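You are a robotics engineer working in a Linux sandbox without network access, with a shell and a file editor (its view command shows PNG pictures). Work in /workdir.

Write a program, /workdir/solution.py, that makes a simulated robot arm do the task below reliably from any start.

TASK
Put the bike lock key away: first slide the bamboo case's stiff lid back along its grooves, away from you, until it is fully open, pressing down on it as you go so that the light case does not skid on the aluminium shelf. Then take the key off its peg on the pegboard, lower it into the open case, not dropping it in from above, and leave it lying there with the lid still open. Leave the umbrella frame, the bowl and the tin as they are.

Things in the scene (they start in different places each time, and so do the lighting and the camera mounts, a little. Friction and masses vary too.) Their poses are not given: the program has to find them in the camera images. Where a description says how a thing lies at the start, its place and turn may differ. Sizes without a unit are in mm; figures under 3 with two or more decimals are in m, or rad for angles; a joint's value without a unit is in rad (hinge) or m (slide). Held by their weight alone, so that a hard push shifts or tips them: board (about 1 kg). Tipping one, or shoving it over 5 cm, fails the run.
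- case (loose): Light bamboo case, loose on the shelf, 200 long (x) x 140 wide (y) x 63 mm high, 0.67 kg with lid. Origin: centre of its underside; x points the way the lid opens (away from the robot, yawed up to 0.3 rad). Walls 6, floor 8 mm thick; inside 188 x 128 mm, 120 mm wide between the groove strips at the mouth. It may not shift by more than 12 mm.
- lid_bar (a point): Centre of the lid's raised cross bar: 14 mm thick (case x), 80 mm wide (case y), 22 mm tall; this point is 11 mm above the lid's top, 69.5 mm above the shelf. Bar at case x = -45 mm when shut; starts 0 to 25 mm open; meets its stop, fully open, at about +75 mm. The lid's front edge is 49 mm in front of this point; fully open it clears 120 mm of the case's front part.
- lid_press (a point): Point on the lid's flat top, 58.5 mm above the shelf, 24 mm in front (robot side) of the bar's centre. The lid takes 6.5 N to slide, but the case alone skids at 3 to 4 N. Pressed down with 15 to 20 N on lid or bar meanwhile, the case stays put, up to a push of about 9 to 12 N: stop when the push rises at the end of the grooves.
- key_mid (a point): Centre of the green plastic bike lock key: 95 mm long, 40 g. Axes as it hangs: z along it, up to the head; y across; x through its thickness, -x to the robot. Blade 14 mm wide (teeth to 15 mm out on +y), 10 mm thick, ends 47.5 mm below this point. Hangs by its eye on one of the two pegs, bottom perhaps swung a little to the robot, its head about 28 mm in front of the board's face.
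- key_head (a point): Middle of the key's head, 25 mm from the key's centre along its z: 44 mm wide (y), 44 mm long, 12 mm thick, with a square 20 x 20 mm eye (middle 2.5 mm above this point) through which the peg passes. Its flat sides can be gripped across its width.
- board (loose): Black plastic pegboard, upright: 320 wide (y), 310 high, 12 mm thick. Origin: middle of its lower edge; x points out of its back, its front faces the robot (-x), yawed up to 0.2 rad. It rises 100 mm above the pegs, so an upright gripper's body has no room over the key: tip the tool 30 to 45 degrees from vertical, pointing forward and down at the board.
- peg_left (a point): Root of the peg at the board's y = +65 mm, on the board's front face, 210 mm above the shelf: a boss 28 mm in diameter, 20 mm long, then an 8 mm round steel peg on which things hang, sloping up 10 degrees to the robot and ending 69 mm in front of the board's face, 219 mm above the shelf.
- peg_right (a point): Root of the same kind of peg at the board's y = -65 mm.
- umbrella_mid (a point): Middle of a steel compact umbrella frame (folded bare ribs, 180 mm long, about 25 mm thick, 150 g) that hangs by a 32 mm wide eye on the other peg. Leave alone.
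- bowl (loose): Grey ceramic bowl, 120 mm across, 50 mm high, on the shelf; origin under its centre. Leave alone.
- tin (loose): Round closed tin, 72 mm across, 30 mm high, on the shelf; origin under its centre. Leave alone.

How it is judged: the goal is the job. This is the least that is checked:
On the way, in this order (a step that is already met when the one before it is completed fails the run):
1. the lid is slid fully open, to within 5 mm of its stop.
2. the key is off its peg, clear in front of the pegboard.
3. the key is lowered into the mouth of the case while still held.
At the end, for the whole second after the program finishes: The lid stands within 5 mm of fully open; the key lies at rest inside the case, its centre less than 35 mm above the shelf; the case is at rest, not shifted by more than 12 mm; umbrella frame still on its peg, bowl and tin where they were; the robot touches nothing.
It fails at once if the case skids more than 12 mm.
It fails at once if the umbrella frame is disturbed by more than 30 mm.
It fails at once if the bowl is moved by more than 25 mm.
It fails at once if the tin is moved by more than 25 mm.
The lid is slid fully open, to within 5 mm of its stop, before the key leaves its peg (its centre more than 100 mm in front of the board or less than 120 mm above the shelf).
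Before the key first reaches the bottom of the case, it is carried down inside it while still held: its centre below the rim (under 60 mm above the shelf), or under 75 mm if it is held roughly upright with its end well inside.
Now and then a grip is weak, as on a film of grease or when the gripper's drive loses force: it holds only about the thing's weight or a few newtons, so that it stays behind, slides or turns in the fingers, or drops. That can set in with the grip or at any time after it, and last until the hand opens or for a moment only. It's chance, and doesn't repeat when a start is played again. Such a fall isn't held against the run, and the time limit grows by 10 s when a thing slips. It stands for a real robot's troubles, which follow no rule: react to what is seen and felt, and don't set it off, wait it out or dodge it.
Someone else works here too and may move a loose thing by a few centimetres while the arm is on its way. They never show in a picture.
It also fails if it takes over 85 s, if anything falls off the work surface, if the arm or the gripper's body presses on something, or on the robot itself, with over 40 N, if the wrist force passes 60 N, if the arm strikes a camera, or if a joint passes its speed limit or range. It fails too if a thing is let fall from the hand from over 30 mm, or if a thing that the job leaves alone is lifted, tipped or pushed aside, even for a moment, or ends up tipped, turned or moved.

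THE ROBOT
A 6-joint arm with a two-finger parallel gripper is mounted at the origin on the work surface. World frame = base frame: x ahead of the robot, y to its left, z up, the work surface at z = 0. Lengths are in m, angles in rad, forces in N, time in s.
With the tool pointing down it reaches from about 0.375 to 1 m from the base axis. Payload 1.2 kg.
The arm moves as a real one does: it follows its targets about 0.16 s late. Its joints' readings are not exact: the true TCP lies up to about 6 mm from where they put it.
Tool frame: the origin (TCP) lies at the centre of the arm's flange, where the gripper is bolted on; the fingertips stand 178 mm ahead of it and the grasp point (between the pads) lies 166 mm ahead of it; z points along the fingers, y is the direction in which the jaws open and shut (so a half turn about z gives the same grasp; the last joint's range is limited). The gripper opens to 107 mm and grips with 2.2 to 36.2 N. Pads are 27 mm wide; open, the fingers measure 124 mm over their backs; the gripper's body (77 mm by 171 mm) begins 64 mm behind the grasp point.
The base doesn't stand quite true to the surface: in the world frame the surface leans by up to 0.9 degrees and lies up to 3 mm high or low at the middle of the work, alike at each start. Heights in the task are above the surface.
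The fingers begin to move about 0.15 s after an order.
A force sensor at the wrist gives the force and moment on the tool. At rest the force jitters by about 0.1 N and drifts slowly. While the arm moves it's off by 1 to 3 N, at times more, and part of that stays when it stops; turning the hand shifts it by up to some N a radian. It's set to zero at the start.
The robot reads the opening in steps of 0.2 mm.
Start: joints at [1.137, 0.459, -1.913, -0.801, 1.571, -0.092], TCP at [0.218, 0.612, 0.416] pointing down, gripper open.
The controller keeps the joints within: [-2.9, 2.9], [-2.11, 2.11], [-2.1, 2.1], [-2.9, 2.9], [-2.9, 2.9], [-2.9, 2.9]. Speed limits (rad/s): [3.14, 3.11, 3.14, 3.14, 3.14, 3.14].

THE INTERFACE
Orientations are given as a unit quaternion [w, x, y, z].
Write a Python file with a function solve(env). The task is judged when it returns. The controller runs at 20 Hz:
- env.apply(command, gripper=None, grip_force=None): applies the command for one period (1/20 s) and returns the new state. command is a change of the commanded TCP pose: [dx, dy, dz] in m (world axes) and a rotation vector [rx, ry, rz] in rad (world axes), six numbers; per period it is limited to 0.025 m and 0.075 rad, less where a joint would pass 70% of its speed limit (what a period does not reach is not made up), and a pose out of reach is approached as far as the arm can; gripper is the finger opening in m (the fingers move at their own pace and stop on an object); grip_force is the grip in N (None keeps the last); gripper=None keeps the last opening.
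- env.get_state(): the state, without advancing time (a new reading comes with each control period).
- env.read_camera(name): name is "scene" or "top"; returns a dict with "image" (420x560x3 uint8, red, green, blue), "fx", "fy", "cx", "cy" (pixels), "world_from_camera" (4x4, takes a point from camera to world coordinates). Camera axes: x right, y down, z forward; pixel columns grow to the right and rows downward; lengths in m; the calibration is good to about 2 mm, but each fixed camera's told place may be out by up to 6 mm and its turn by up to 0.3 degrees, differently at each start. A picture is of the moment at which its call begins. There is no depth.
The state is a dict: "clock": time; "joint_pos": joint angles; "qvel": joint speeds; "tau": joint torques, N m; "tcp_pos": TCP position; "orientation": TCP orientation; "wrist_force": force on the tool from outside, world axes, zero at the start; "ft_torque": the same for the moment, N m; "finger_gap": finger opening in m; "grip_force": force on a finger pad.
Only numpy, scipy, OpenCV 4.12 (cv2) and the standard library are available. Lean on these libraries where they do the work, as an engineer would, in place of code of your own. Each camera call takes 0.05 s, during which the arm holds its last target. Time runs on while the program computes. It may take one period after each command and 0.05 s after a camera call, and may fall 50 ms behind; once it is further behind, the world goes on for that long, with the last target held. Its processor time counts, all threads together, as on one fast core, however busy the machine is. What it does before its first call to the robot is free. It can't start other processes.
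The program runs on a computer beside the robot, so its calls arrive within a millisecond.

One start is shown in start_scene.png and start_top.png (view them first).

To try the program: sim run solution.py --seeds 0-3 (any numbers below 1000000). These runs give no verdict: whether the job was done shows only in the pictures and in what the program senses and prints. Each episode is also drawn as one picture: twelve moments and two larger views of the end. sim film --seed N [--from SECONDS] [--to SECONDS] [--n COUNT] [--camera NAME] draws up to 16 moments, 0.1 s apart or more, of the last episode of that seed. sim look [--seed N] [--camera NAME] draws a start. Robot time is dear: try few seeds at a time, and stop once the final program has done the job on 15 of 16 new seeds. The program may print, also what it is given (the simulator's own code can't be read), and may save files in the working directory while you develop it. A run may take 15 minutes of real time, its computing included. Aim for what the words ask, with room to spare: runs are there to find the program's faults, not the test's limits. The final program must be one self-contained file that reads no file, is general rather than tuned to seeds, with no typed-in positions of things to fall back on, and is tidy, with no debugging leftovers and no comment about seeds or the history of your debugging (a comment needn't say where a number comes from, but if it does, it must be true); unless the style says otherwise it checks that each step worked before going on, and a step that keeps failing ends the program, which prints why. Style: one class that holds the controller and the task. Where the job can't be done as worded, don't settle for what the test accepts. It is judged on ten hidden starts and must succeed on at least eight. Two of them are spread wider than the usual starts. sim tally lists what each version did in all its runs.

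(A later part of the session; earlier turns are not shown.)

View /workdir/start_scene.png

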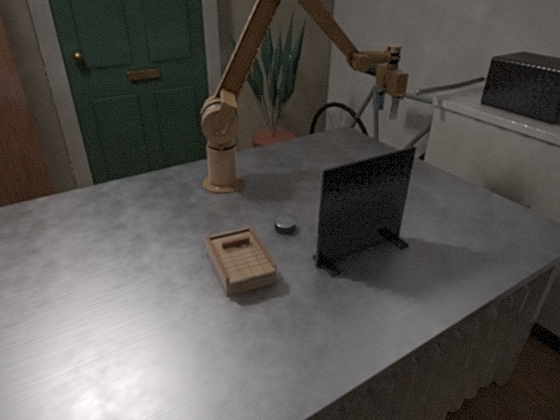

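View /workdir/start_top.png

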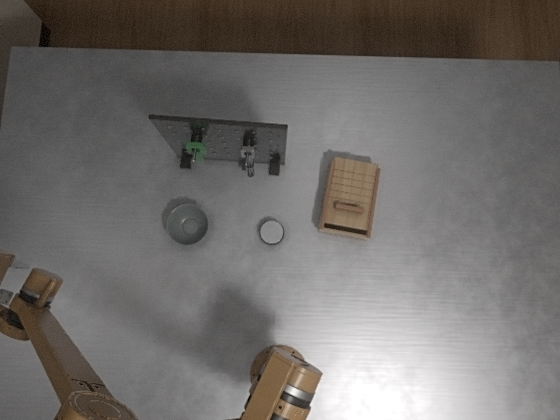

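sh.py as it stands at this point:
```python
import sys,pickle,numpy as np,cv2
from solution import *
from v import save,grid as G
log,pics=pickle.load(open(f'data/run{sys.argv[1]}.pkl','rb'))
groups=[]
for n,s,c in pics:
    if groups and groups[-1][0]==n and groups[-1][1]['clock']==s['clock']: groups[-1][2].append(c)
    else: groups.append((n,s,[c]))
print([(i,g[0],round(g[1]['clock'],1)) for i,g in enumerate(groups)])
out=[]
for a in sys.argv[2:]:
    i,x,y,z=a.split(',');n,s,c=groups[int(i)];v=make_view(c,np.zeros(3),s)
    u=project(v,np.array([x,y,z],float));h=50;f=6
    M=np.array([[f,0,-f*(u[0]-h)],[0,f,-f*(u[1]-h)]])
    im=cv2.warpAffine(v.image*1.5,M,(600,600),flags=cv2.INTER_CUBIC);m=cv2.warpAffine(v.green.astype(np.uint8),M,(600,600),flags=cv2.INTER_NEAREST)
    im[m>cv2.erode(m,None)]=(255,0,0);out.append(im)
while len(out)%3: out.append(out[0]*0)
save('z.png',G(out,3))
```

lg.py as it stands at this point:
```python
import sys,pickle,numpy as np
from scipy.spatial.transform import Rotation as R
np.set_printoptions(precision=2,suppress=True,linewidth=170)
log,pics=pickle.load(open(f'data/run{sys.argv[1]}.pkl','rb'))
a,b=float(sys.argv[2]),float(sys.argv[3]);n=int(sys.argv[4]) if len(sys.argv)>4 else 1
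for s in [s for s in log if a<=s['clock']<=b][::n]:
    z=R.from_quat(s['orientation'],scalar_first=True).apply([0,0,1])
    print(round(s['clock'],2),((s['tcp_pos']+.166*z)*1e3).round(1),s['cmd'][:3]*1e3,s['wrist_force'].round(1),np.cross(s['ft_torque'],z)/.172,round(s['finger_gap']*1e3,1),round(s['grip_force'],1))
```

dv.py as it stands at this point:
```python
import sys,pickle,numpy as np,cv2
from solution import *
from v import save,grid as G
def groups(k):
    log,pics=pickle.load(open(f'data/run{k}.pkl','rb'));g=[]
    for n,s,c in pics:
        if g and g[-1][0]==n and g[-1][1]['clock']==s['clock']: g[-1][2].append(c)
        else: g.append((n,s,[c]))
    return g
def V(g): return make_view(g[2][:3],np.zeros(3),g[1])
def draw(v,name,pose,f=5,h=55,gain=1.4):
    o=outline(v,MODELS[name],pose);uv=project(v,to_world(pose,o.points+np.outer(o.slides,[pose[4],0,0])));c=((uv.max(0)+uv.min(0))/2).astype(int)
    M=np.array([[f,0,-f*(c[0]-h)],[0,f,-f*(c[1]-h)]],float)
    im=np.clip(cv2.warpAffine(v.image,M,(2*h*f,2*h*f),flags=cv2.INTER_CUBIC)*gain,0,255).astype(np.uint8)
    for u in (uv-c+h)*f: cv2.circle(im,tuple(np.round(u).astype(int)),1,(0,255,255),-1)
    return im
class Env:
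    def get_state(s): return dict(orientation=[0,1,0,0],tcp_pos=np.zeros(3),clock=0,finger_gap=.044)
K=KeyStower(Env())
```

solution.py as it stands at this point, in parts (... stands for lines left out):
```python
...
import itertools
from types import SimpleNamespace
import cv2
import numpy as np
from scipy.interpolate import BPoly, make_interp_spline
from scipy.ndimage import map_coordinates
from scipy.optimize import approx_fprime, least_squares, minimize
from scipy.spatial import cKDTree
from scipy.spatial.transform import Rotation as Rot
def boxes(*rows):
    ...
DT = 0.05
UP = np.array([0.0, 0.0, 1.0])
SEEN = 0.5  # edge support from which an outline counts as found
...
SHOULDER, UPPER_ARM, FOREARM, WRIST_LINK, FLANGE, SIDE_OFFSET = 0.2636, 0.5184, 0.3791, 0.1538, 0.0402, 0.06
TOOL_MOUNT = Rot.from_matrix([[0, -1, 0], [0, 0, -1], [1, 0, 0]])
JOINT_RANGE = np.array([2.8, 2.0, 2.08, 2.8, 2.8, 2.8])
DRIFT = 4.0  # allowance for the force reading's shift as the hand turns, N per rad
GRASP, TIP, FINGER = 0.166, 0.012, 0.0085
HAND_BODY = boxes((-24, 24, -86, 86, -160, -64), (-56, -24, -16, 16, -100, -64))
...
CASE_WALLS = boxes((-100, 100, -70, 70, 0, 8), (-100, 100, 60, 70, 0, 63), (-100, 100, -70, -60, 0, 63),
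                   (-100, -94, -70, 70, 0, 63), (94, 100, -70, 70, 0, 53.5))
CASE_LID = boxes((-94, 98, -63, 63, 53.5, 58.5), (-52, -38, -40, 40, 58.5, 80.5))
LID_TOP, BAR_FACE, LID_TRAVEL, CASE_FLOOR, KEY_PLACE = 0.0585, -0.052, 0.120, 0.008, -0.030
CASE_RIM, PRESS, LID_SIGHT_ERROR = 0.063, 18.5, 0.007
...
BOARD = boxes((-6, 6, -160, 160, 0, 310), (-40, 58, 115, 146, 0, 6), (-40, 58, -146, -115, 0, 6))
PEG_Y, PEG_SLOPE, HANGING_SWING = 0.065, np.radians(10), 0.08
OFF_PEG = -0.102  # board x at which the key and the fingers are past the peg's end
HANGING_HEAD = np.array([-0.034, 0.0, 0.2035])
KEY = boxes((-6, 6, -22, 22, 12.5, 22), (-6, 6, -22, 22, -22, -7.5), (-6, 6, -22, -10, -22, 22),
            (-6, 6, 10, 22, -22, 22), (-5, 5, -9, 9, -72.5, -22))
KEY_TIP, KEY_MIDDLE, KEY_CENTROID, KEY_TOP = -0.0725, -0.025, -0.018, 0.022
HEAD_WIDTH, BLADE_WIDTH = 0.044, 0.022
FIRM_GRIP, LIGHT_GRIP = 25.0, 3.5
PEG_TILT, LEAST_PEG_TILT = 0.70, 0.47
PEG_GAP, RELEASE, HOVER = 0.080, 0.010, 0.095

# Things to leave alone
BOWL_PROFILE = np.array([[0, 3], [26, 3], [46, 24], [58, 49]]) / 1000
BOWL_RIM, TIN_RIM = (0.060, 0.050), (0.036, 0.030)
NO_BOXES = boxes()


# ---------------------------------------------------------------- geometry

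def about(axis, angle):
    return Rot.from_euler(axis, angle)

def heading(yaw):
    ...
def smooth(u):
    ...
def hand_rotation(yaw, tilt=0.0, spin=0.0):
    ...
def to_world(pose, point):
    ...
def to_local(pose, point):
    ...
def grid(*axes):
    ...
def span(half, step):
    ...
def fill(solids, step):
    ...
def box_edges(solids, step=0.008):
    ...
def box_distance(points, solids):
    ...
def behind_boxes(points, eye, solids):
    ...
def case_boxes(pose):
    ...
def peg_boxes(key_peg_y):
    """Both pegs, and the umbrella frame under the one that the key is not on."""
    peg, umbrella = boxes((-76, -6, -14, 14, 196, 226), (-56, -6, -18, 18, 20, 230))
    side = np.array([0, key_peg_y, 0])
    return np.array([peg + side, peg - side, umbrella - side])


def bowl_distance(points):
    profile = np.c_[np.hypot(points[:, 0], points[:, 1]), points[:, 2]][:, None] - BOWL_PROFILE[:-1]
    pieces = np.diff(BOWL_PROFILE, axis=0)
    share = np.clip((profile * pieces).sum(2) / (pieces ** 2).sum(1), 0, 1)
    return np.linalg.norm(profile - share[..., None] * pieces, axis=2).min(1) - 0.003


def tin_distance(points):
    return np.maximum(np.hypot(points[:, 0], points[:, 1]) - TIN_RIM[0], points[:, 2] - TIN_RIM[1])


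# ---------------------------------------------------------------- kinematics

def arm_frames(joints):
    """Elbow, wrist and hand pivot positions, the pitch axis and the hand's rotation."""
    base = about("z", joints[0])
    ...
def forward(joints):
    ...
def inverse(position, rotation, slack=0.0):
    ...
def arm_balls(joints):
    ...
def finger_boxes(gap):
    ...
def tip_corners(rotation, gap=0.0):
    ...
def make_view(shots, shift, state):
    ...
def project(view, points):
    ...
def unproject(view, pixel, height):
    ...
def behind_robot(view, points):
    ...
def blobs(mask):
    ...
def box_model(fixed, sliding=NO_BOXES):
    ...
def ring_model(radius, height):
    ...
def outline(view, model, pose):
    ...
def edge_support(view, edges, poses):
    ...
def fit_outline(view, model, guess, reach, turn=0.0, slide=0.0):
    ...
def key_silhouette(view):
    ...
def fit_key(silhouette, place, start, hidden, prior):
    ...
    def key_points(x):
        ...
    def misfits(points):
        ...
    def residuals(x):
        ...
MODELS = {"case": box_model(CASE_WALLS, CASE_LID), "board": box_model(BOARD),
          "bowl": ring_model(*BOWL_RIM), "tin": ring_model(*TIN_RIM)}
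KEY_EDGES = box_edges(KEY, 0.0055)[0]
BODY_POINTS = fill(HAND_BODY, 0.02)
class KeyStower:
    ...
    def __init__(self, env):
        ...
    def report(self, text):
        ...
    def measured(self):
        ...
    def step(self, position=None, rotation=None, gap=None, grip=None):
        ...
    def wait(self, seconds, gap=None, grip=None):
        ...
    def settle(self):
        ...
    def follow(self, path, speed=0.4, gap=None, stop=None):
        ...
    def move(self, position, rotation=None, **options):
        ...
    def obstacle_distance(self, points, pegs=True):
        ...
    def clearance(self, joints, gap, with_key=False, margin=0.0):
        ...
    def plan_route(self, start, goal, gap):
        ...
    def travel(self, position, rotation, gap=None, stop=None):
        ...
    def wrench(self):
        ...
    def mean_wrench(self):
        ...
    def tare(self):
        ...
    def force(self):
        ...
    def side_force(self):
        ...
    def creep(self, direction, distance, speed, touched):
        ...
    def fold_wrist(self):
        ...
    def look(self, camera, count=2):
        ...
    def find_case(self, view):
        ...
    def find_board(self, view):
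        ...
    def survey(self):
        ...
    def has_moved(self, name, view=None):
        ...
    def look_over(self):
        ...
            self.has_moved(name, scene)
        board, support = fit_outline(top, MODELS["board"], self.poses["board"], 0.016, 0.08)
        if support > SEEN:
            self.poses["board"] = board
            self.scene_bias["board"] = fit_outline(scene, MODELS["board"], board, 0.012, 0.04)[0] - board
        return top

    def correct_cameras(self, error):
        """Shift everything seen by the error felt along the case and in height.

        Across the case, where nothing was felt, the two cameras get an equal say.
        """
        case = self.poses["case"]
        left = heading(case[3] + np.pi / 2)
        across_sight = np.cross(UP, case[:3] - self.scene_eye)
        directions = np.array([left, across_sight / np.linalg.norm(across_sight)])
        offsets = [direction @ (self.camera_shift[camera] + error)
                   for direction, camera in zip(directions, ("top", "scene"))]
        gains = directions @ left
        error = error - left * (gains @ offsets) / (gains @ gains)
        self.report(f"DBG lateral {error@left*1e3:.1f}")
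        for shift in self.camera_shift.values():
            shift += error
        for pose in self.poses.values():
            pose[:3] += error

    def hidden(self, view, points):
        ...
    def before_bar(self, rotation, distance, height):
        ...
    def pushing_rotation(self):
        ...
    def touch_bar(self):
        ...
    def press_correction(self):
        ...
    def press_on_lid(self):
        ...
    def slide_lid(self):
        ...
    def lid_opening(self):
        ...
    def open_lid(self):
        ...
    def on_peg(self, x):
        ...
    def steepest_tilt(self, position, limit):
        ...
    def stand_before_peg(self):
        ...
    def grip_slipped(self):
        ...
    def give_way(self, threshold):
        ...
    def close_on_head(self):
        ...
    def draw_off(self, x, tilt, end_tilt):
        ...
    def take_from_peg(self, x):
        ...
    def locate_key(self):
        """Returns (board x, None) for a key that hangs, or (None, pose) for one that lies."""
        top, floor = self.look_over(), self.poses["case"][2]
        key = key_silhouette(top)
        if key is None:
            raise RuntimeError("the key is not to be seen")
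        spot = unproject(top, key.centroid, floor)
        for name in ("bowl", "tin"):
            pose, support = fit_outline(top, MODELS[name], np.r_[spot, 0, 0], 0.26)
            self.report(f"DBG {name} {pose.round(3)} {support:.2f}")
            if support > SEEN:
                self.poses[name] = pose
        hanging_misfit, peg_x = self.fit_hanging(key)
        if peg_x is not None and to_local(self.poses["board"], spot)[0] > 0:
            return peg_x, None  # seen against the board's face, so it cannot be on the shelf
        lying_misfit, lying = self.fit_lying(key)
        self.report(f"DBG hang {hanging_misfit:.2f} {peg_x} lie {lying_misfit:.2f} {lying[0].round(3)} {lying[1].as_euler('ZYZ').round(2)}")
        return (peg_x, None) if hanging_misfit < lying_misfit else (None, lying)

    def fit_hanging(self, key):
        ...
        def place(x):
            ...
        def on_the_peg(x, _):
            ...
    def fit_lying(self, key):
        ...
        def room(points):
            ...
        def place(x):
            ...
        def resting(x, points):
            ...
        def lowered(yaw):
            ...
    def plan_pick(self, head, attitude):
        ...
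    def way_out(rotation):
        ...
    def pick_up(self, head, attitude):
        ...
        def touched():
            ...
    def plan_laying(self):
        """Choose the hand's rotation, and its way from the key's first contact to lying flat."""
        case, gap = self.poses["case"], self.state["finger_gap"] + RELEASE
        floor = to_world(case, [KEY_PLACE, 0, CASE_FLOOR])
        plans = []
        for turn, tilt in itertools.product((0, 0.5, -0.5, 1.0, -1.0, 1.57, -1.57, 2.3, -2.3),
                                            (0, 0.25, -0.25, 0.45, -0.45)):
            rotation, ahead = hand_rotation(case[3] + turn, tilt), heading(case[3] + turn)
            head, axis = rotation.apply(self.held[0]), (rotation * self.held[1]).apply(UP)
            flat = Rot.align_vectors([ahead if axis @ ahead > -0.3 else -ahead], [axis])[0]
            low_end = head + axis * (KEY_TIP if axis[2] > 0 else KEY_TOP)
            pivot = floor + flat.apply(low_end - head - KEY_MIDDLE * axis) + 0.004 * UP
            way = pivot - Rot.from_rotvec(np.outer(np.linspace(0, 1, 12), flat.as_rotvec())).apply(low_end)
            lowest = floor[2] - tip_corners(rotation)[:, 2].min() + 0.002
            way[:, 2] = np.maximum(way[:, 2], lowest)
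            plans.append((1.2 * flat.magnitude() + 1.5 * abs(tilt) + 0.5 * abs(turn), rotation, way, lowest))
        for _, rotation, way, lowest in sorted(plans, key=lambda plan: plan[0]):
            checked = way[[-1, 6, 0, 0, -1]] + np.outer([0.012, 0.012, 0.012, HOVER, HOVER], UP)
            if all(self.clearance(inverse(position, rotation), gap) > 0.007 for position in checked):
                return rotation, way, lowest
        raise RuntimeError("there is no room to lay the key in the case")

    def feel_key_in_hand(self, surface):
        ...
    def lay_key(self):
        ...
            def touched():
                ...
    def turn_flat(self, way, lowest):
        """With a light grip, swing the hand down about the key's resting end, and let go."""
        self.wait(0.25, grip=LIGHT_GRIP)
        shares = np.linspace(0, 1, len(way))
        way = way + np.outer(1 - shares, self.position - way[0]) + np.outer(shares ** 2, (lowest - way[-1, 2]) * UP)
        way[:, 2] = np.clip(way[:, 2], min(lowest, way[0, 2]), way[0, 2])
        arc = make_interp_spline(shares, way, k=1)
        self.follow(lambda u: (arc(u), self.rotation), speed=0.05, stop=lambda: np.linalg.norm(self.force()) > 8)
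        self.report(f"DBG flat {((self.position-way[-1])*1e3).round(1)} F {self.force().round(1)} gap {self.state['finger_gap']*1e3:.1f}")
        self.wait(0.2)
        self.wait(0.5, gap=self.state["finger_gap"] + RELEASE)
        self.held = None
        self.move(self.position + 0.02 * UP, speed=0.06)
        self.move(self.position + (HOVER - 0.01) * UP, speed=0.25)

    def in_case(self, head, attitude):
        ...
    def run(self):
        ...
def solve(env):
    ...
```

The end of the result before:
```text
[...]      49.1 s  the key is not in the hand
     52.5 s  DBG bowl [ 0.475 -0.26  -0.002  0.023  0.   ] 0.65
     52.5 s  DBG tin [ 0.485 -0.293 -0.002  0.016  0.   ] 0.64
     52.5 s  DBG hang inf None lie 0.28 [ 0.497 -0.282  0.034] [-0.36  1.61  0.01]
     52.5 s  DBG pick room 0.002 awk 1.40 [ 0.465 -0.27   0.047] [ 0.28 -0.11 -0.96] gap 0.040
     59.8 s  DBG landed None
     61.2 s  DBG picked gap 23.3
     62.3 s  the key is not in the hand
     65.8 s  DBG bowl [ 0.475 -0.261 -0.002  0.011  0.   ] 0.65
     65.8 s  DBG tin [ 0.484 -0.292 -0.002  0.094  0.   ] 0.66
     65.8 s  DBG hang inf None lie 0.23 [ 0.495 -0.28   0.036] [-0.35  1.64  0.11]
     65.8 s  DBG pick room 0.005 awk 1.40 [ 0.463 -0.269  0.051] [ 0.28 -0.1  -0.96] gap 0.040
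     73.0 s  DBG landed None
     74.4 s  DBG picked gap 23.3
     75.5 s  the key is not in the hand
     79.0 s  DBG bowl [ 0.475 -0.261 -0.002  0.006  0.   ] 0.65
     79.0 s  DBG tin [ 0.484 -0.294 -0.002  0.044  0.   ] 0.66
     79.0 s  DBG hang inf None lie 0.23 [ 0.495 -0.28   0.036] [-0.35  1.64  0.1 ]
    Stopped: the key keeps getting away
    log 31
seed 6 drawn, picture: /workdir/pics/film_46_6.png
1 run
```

```bash
cd /workdir; python3 sh.py 29 -2,.46,.22,.02 -1,.46,.22,.02; python3 lg.py 28 51 53.2
```

View /workdir/z.png

```text
[(0, 'top', 5.0), (1, 'scene', 5.0), (2, 'scene', 9.6), (3, 'scene', 14.4), (4, 'scene', 22.5), (5, 'scene', 25.5), (6, 'top', 25.5), (7, 'scene', 25.5), (8, 'top', 36.2), (9, 'scene', 36.2)]
51.01 [ 445.4 -222.6   61.1] [ 0.   0.  -0.9] [ 0.4 -0.5 -0.1] [-0.27  0.04  0.  ] 13.4 26.6
51.06 [ 445.4 -222.6   60.2] [ 0.   0.  -0.9] [ 0.9 -1.  -0.4] [-0.31  0.08  0.  ] 13.4 26.6
51.11 [ 445.4 -222.6   59.3] [ 0.   0.  -0.9] [ 0.3 -0.8 -0.6] [-0.23  0.18  0.  ] 13.4 26.6
51.16 [ 445.4 -222.6   58.4] [ 0.   0.  -0.9] [ 0.9 -0.5 -0.4] [-0.3   0.14  0.  ] 13.4 26.6
51.21 [ 445.4 -222.6   57.5] [ 0.   0.  -0.9] [ 0.2  0.  -0.1] [-0.27 -0.01  0.  ] 13.4 26.6
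51.26 [ 445.2 -222.5   56.7] [ 0.   0.  -0.9] [-0.5 -0.4  1.4] [-0.83  0.11  0.  ] 13.4 26.2
51.31 [ 445.  -222.4   56. ] [ 0.   0.  -0.9] [-0.8 -0.4  3.3] [-1.49  0.27  0.  ] 13.6 25.8
51.36 [ 444.9 -222.4   55.3] [-0.41  0.2   3.01] [-1.1  0.6  4.7] [-1.6   0.75  0.  ] 13.6 25.4
51.41 [ 445.2 -222.6   54.5] [0. 0. 0.] [0.4 0.1 0.3] [-0.37  0.16  0.  ] 13.9 3.6
51.46 [ 445.2 -222.5   54.5] [0. 0. 0.] [ 0.8 -0.  -0.3] [-0.07  0.01  0.  ] 13.9 3.6
51.51 [ 445.1 -222.5   54.6] [0. 0. 0.] [ 0.4 -0.4 -0. ] [-0.14  0.09  0.  ] 13.9 3.6
51.56 [ 445.  -222.5   54.8] [0. 0. 0.] [ 0.3 -0.2 -0. ] [-0.23  0.05  0.  ] 13.9 3.7
51.61 [ 445.  -222.4   55.1] [0. 0. 0.] [ 0.3 -0.1 -0.2] [-0.3   0.06  0.  ] 13.9 3.7
51.66 [ 444.9 -222.4   55.3] [-0.13  0.03 -0.1 ] [ 0.7 -0.3 -0.2] [-0.35  0.07  0.  ] 13.9 3.7
51.71 [ 444.9 -222.4   55.5] [-0.37  0.07 -0.3 ] [ 0.6 -0.2 -0.3] [-0.29 -0.02  0.  ] 13.9 3.7
51.76 [ 444.8 -222.4   55.6] [-0.6   0.12 -0.48] [ 0.1 -0.6 -0.2] [-0.19  0.11  0.  ] 13.9 3.7
51.81 [ 444.4 -222.3   55.6] [-0.81  0.16 -0.64] [ 0.5 -0.6 -0.1] [-0.33  0.05  0.  ] 13.9 3.7
51.86 [ 444.  -222.2   55.4] [-0.99  0.19 -0.79] [ 0.6 -0.5  0.3] [-0.32  0.12  0.  ] 13.9 3.7
51.91 [ 443.4 -222.1   54.9] [-1.09  0.21 -1.01] [ 0.5 -0.4 -0.1] [-0.35  0.05  0.  ] 13.9 3.7
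51.96 [ 442.7 -221.9   54.3] [-1.23  0.24 -1.14] [ 0.5 -0.3 -0.4] [-0.02  0.14  0.  ] 13.9 3.6
52.01 [ 441.8 -221.7   53.6] [-1.29  0.25 -1.32] [ 1.1 -0.3 -0.1] [-0.06  0.13  0.  ] 13.9 3.5
52.06 [ 440.7 -221.6   52.7] [-1.36  0.26 -1.46] [ 0.2  0.  -0.2] [0.01 0.11 0.  ] 13.9 3.5
52.11 [ 439.6 -221.4   51.8] [-1.36  0.26 -1.62] [0.7 0.1 0.1] [0.12 0.06 0.  ] 13.9 3.5
52.16 [ 438.5 -221.2   50.7] [-1.39  0.27 -1.72] [ 1.  -0.   0.4] [0.08 0.07 0.  ] 13.9 3.5
52.21 [ 437.2 -221.    49.3] [-1.31  0.25 -1.88] [ 0.8 -1.   1. ] [0.56 0.03 0.  ] 13.9 4.8
52.26 [ 435.9 -220.8   47.7] [-1.29  0.25 -1.94] [ 0.7 -0.7  1.8] [0.58 0.01 0.  ] 13.9 6.0
52.31 [ 434.5 -220.5   45.9] [-1.21  0.23 -2.02] [ 1.8 -0.4  2.3] [0.24 0.05 0.  ] 13.9 6.0
52.36 [ 433.1 -220.2   44. ] [-1.11  0.21 -2.08] [-0.1  0.   1.6] [-0.19  0.02 -0.  ] 13.9 5.9
52.41 [ 431.7 -219.9   41.9] [-1.05  0.2  -2.07] [ 0.7 -0.8  1.7] [-0.41 -0.16 -0.  ] 13.8 5.6
52.46 [ 430.4 -219.6   39.7] [-0.89  0.17 -2.1 ] [-0.  -0.7  1.7] [-0.67 -0.08  0.  ] 13.8 5.0
52.51 [ 429.3 -219.4   37.6] [-0.82  0.16 -2.03] [ 0.4 -1.1  0.8] [-0.64  0.04  0.  ] 13.6 4.1
52.56 [ 428.3 -219.2   35.4] [-0.69  0.13 -1.97] [-0.2  0.1  1.2] [-0.64 -0.06  0.  ] 12.2 2.1
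52.61 [ 427.5 -219.1   33.2] [-0.6   0.11 -1.85] [0.7 0.2 0.5] [-0.25  0.05  0.  ] 5.0 0.0
52.66 [ 426.7 -218.9   31.1] [-0.48  0.09 -1.72] [ 0.  -0.6  1.3] [-0.2  -0.02  0.  ] 1.7 0.0
52.71 [ 426.2 -218.8   30. ] [-0.42  0.08 -1.52] [ 7.6 -4.2 27.4] [ 9.37 -4.58 -0.01] 1.0 13.6
52.76 [ 426.2 -218.8   30. ] [0. 0. 0.] [ 5.5 -1.7 27.4] [ 6.89 -1.66 -0.01] 1.0 13.6
52.81 [ 426.2 -218.8   29.9] [0. 0. 0.] [ 6.3 -1.7 32.8] [ 7.86 -1.69 -0.  ] 1.0 16.4
52.86 [ 426.2 -218.8   29.9] [0. 0. 0.] [ 6.5 -1.4 36.3] [ 8.43 -1.69 -0.  ] 1.0 18.1
52.91 [ 426.2 -218.8   29.9] [0. 0. 0.] [ 6.3 -1.6 38.3] [ 8.76 -1.83  0.  ] 1.0 19.1
52.96 [ 426.2 -218.8   29.9] [0. 0. 0.] [ 6.3 -1.7 39.2] [ 8.84 -1.9   0.  ] 1.0 19.6
53.01 [ 426.2 -218.8   29.8] [0. 0. 0.] [ 6.1 -1.8 40.2] [ 8.95 -1.87  0.  ] 1.0 19.9
53.06 [ 426.2 -218.8   29.8] [0. 0. 0.] [ 6.5 -2.  40.6] [ 8.93 -1.91  0.  ] 1.0 20.1
53.11 [ 426.2 -218.8   29.8] [0. 0. 0.] [ 6.4 -1.8 40.5] [ 8.97 -1.98  0.  ] 1.3 20.2
53.16 [ 426.2 -218.8   29.8] [0. 0. 0.] [ 6.3 -1.8 40.5] [ 9.01 -1.98  0.  ] 1.3 20.2
```

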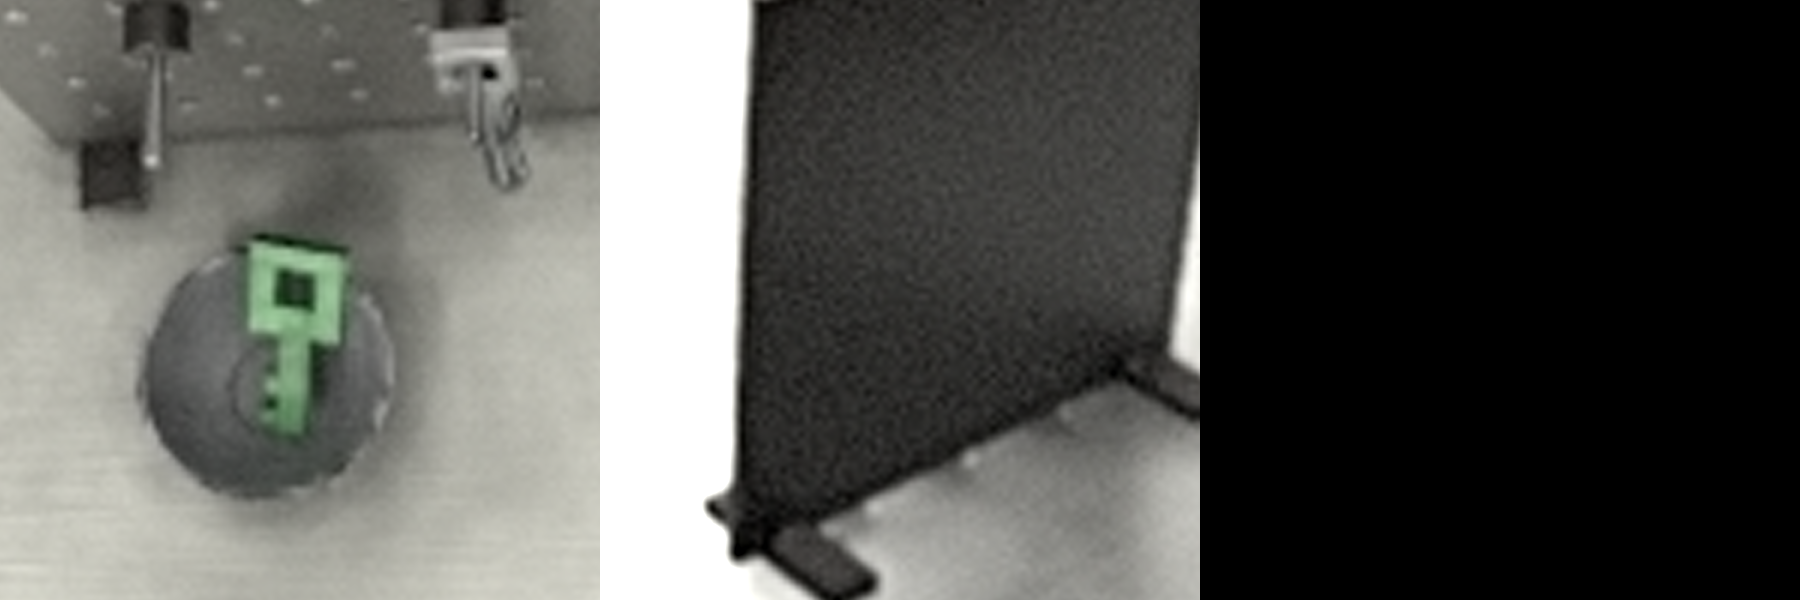

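```bash
cd /workdir; python3 - <<'E'
exec(open('ed.py').read())
between("def bowl_distance","def tin_distance",'''def bowl_distance(points):
    """Signed distance from the bowl, which counts as solid from its wall down to the shelf."""
    radius, height = np.hypot(points[:, 0], points[:, 1]), points[:, 2]
    offsets, pieces = np.c_[radius, height][:, None] - BOWL_PROFILE[:-1], np.diff(BOWL_PROFILE, axis=0)
    share = np.clip((offsets * pieces).sum(2) / (pieces ** 2).sum(1), 0, 1)
    distance = np.linalg.norm(offsets - share[..., None] * pieces, axis=2).min(1)
    beneath = height < np.interp(radius, *BOWL_PROFILE.T, right=-np.inf)
    return np.where(beneath, -distance, distance) - 0.003


''')
between('''        for name in ("bowl", "tin"):
            pose, support''','''        hanging_misfit, peg_x = self.fit''','''        self.find_bowl_and_tin(top, spot)
''')
rep('''    def correct_cameras''','''    def find_bowl_and_tin(self, view, near):
        """Look for their rims on the free shelf around a place."""
        things = {"bowl": BOWL_RIM, "tin": TIN_RIM}
        for name in things:
            self.poses.pop(name, None)
        centre = np.r_[near, 0, 0]
        places = centre + grid(span(0.24, 0.003), span(0.24, 0.003), [0], [0], [0])
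        for name, (radius, height) in things.items():
            edges = outline(view, MODELS[name], centre + [0, 0, 0, 0, 0])
            scores = edge_support(view, edges, places)
            best = np.argsort(-scores)[:300]
            rims = places[best, :3] + height * UP
            free = (self.obstacle_distance(rims) > radius - 0.008) & (np.linalg.norm(rims, axis=1) > BASE_ZONE)
            self.report(f"DBG {name} {places[best[free]][:1].round(3)} {scores[best[free]][:1]}")
            if free.any() and scores[best[free][0]] > RIM_SEEN:
                self.poses[name] = places[best[free][0]]

    def correct_cameras'''.replace(" + [0, 0, 0, 0, 0]",""))
rep("BOWL_RIM, TIN_RIM = (0.060, 0.050), (0.036, 0.030)\n","BOWL_RIM, TIN_RIM = (0.060, 0.050), (0.036, 0.030)\nRIM_SEEN, BASE_ZONE = 0.58, 0.2\n")
rep('''        self.follow(lambda u: (arc(u), self.rotation), speed=0.05, stop=lambda: np.linalg.norm(self.force()) > 8)
''','''        width = self.state["finger_gap"]
        if not self.follow(lambda u: (arc(u), self.rotation), speed=0.04,
                           stop=lambda: np.linalg.norm(self.force()) > 6 or self.state["finger_gap"] < width - 0.0015):
            self.step(self.measured()[0] + 0.001 * UP, gap=width + RELEASE)
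''')
rep('''self.wait(0.5, gap=self.state["finger_gap"] + RELEASE)''','''self.wait(0.5, gap=width + RELEASE)''')
rep("1.2 * flat.magnitude() + 1.5 * abs(tilt) +","1.2 * flat.magnitude() + max(0.6 * tilt, -1.5 * tilt) +")
done()
E
cat > t7.py <<'E'
from dv import *
from multiprocessing import Pool
import time
np.set_printoptions(precision=3,suppress=True,linewidth=200)
def one(k):
    g=groups(k);K=KeyStower(Env());out=[];K.report=lambda t:0
    K.look=lambda cam,count=2:make_view((g[0] if cam=='top' else g[1])[2][:3],K.camera_shift[cam],g[0][1])
    K.survey();K.poses['case'][4]=.12
    i=[i for i,x in enumerate(g) if x[0]=='top' and x[1]['clock']>30 and len(x[2])>=3]
    if not i: return ''
    i=i[0]
    K.look=lambda cam,count=2:make_view((g[i] if cam=='top' else g[i+1])[2][:3],K.camera_shift[cam],g[i][1])
    K.travel=lambda *a,**k:0;K.report=lambda t:out.append(t[4:]) if 'case' not in t and 'board' not in t and 'pick' not in t else 0
    t=time.time();x,l=K.locate_key()
    if l:
        try: p=K.plan_pick(*l);out.append(f'pick {p[0]} {p[1].apply(UP)}')
        except RuntimeError as e: out.append('NO PICK')
    return f"{k} {time.time()-t:.1f}s "+' | '.join(out)
with Pool(4) as P:
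    for s in P.map(one,range(1,32)):print(s)
E
python3 t7.py
```

```text
1 1.2s bowl [] [] | tin [[0.407 0.062 0.    0.    0.   ]] [0.821] | hang inf None lie 0.26 [ 0.444 -0.133  0.013] [0.27 1.58 0.01] | pick [ 0.406 -0.144  0.021] [ 0.  0. -1.]
2 1.4s bowl [] [] | tin [] [] | hang inf None lie 0.22 [ 0.4   -0.323  0.013] [0.01 1.57 0.  ] | pick [ 0.36  -0.323  0.021] [ 0.  0. -1.]
3 1.0s bowl [] [] | tin [] [] | hang inf None lie 0.28 [ 0.587 -0.259  0.013] [-0.26  1.59  0.01] | pick [ 0.587 -0.259  0.021] [ 0. -0. -1.]
4 1.3s bowl [] [] | tin [[ 0.399 -0.011  0.     0.     0.   ]] [0.784] | hang inf None lie 0.23 [ 0.446 -0.208  0.013] [-0.28  1.58  0.01] | pick [ 0.446 -0.208  0.021] [ 0. -0. -1.]
5 1.3s bowl [] [] | tin [[ 0.416 -0.018  0.     0.     0.   ]] [0.612] | hang inf None lie 0.22 [ 0.454 -0.251  0.013] [0.21 1.59 0.01] | pick [ 0.454 -0.251  0.021] [-0. -0. -1.]
6 1.1s bowl [] [] | tin [] [] | hang inf None lie 0.27 [ 0.504 -0.273  0.013] [-0.09  1.58  0.  ] | pick [ 0.504 -0.273  0.021] [ 0. -0. -1.]
7 1.3s bowl [] [] | tin [] [] | hang inf None lie 0.22 [ 0.476 -0.272  0.013] [0.12 1.58 0.01] | pick [ 0.476 -0.272  0.021] [-0. -0. -1.]
8 1.3s bowl [] [] | tin [] [] | hang inf None lie 0.22 [ 0.538 -0.254  0.013] [-0.16  1.57  0.01] | pick [ 0.538 -0.254  0.021] [ 0. -0. -1.]
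9 0.9s bowl [] [] | tin [[0.426 0.056 0.    0.    0.   ]] [0.82] | hang inf None lie 0.18 [ 0.475 -0.125  0.013] [-0.2   1.57 -0.  ] | pick [ 0.475 -0.125  0.021] [ 0. -0. -1.]
10 1.4s bowl [] [] | tin [[0.435 0.071 0.    0.    0.   ]] [0.8] | hang inf None lie 0.26 [ 0.48  -0.12   0.013] [0.15 1.58 0.02] | pick [ 0.48  -0.12   0.021] [-0. -0. -1.]
11 1.2s bowl [] [] | tin [] [] | hang inf None lie 0.25 [ 0.487 -0.291  0.013] [-0.24  1.58  0.  ] | pick [ 0.487 -0.291  0.021] [-0.  0. -1.]
12 0.5s bowl [[0.442 0.207 0.    0.    0.   ]] [0.587] | tin [[0.73  0.105 0.    0.    0.   ]] [0.541]

14 0.7s bowl [[ 0.52  -0.089  0.     0.     0.   ]] [0.482] | tin [[0.427 0.04  0.    0.    0.   ]] [0.751] | hang inf None lie 0.20 [ 0.563 -0.101  0.005] [-1.24  1.57 -0.02] | pick [ 0.563 -0.101  0.013] [ 0. -0. -1.]
15 0.4s bowl [[0.443 0.208 0.    0.    0.   ]] [0.523] | tin [[0.689 0.091 0.    0.    0.   ]] [0.557]
16 0.9s bowl [[0.364 0.186 0.    0.    0.   ]] [0.711] | tin [[ 0.424 -0.006  0.     0.     0.   ]] [0.789] | hang 0.72 -0.08410170327892641 lie 0.49 [0.497 0.113 0.005] [ 0.18  1.58 -0.  ] | pick [0.459 0.107 0.019] [ 0.501  0.405 -0.765]
17 1.4s bowl [[0.413 0.243 0.    0.    0.   ]] [0.698] | tin [[0.41  0.078 0.    0.    0.   ]] [0.819] | hang 4.96 -0.09452484948861829 lie 0.29 [0.489 0.066 0.005] [-1.04  1.57 -0.  ] | NO PICK

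19 1.1s bowl [] [] | tin [[0.459 0.019 0.    0.    0.   ]] [0.837] | hang inf None lie 0.21 [ 0.532 -0.209  0.013] [0.05 1.59 0.02] | pick [ 0.532 -0.209  0.021] [ 0.  0. -1.]
20 1.0s bowl [] [] | tin [[0.423 0.019 0.    0.    0.   ]] [0.76] | hang inf None lie 0.23 [ 0.466 -0.2    0.013] [-0.3   1.59  0.01] | pick [ 0.466 -0.2    0.021] [ 0. -0. -1.]
21 1.4s bowl [] [] | tin [] [] | hang inf None lie 0.28 [ 0.433 -0.256  0.013] [-0.01  1.58  0.01] | pick [ 0.433 -0.256  0.021] [ 0. -0. -1.]
22 1.0s bowl [] [] | tin [] [] | hang inf None lie 0.25 [ 0.442 -0.276  0.013] [-0.02  1.57 -0.  ] | NO PICK
23 1.1s bowl [[ 0.57  -0.037  0.     0.     0.   ]] [0.527] | tin [[0.411 0.014 0.    0.    0.   ]] [0.751] | hang inf None lie 0.29 [ 0.441 -0.146  0.013] [-0.15  1.57  0.01] | pick [ 0.441 -0.146  0.021] [ 0. -0. -1.]
24 1.4s bowl [] [] | tin [[0.384 0.005 0.    0.    0.   ]] [0.722] | hang inf None lie 0.69 [ 0.43  -0.209  0.014] [-0.15  1.59  0.03] | pick [ 0.43  -0.209  0.022] [ 0. -0. -1.]
25 1.4s bowl [] [] | tin [] [] | hang inf None lie 0.22 [ 0.5   -0.338  0.013] [0.09 1.58 0.  ] | pick [ 0.5   -0.338  0.021] [ 0.  0. -1.]
26 1.2s bowl [[0.418 0.15  0.    0.    0.   ]] [0.753] | tin [[0.466 0.015 0.    0.    0.   ]] [0.769] | hang inf None lie 0.35 [ 0.667 -0.051  0.013] [-0.29  1.57 -0.01] | pick [ 0.667 -0.051  0.021] [ 0. -0. -1.]
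27 1.2s bowl [] [] | tin [[0.393 0.029 0.    0.    0.   ]] [0.769] | hang inf None lie 0.24 [ 0.473 -0.193  0.013] [-0.16  1.58  0.  ] | pick [ 0.473 -0.193  0.021] [ 0. -0. -1.]
28 0.8s bowl [[0.367 0.183 0.    0.    0.   ]] [0.697] | tin [[ 0.424 -0.009  0.     0.     0.   ]] [0.79] | hang 0.66 -0.08538551985917503 lie 0.32 [0.495 0.098 0.005] [0.52 1.58 0.01] | pick [0.462 0.079 0.02 ] [ 0.463  0.448 -0.765]
29 0.9s bowl [[0.424 0.231 0.    0.    0.   ]] [0.783] | tin [[ 0.406 -0.009  0.     0.     0.   ]] [0.804] | hang inf None lie 0.21 [0.459 0.217 0.049] [-0.18  0.98 -0.22] | pick [0.461 0.217 0.063] [ 0.611  0.205 -0.765]
30 0.9s bowl [] [] | tin [] [] | hang inf None lie 0.27 [ 0.482 -0.274  0.013] [-0.4   1.58  0.01] | pick [ 0.482 -0.274  0.021] [ 0. -0. -1.]
31 0.9s bowl [] [] | tin [] [] | hang inf None lie 0.30 [ 0.501 -0.287  0.013] [-0.34  1.58  0.01] | pick [ 0.464 -0.274  0.022] [ 0. -0. -1.]
```

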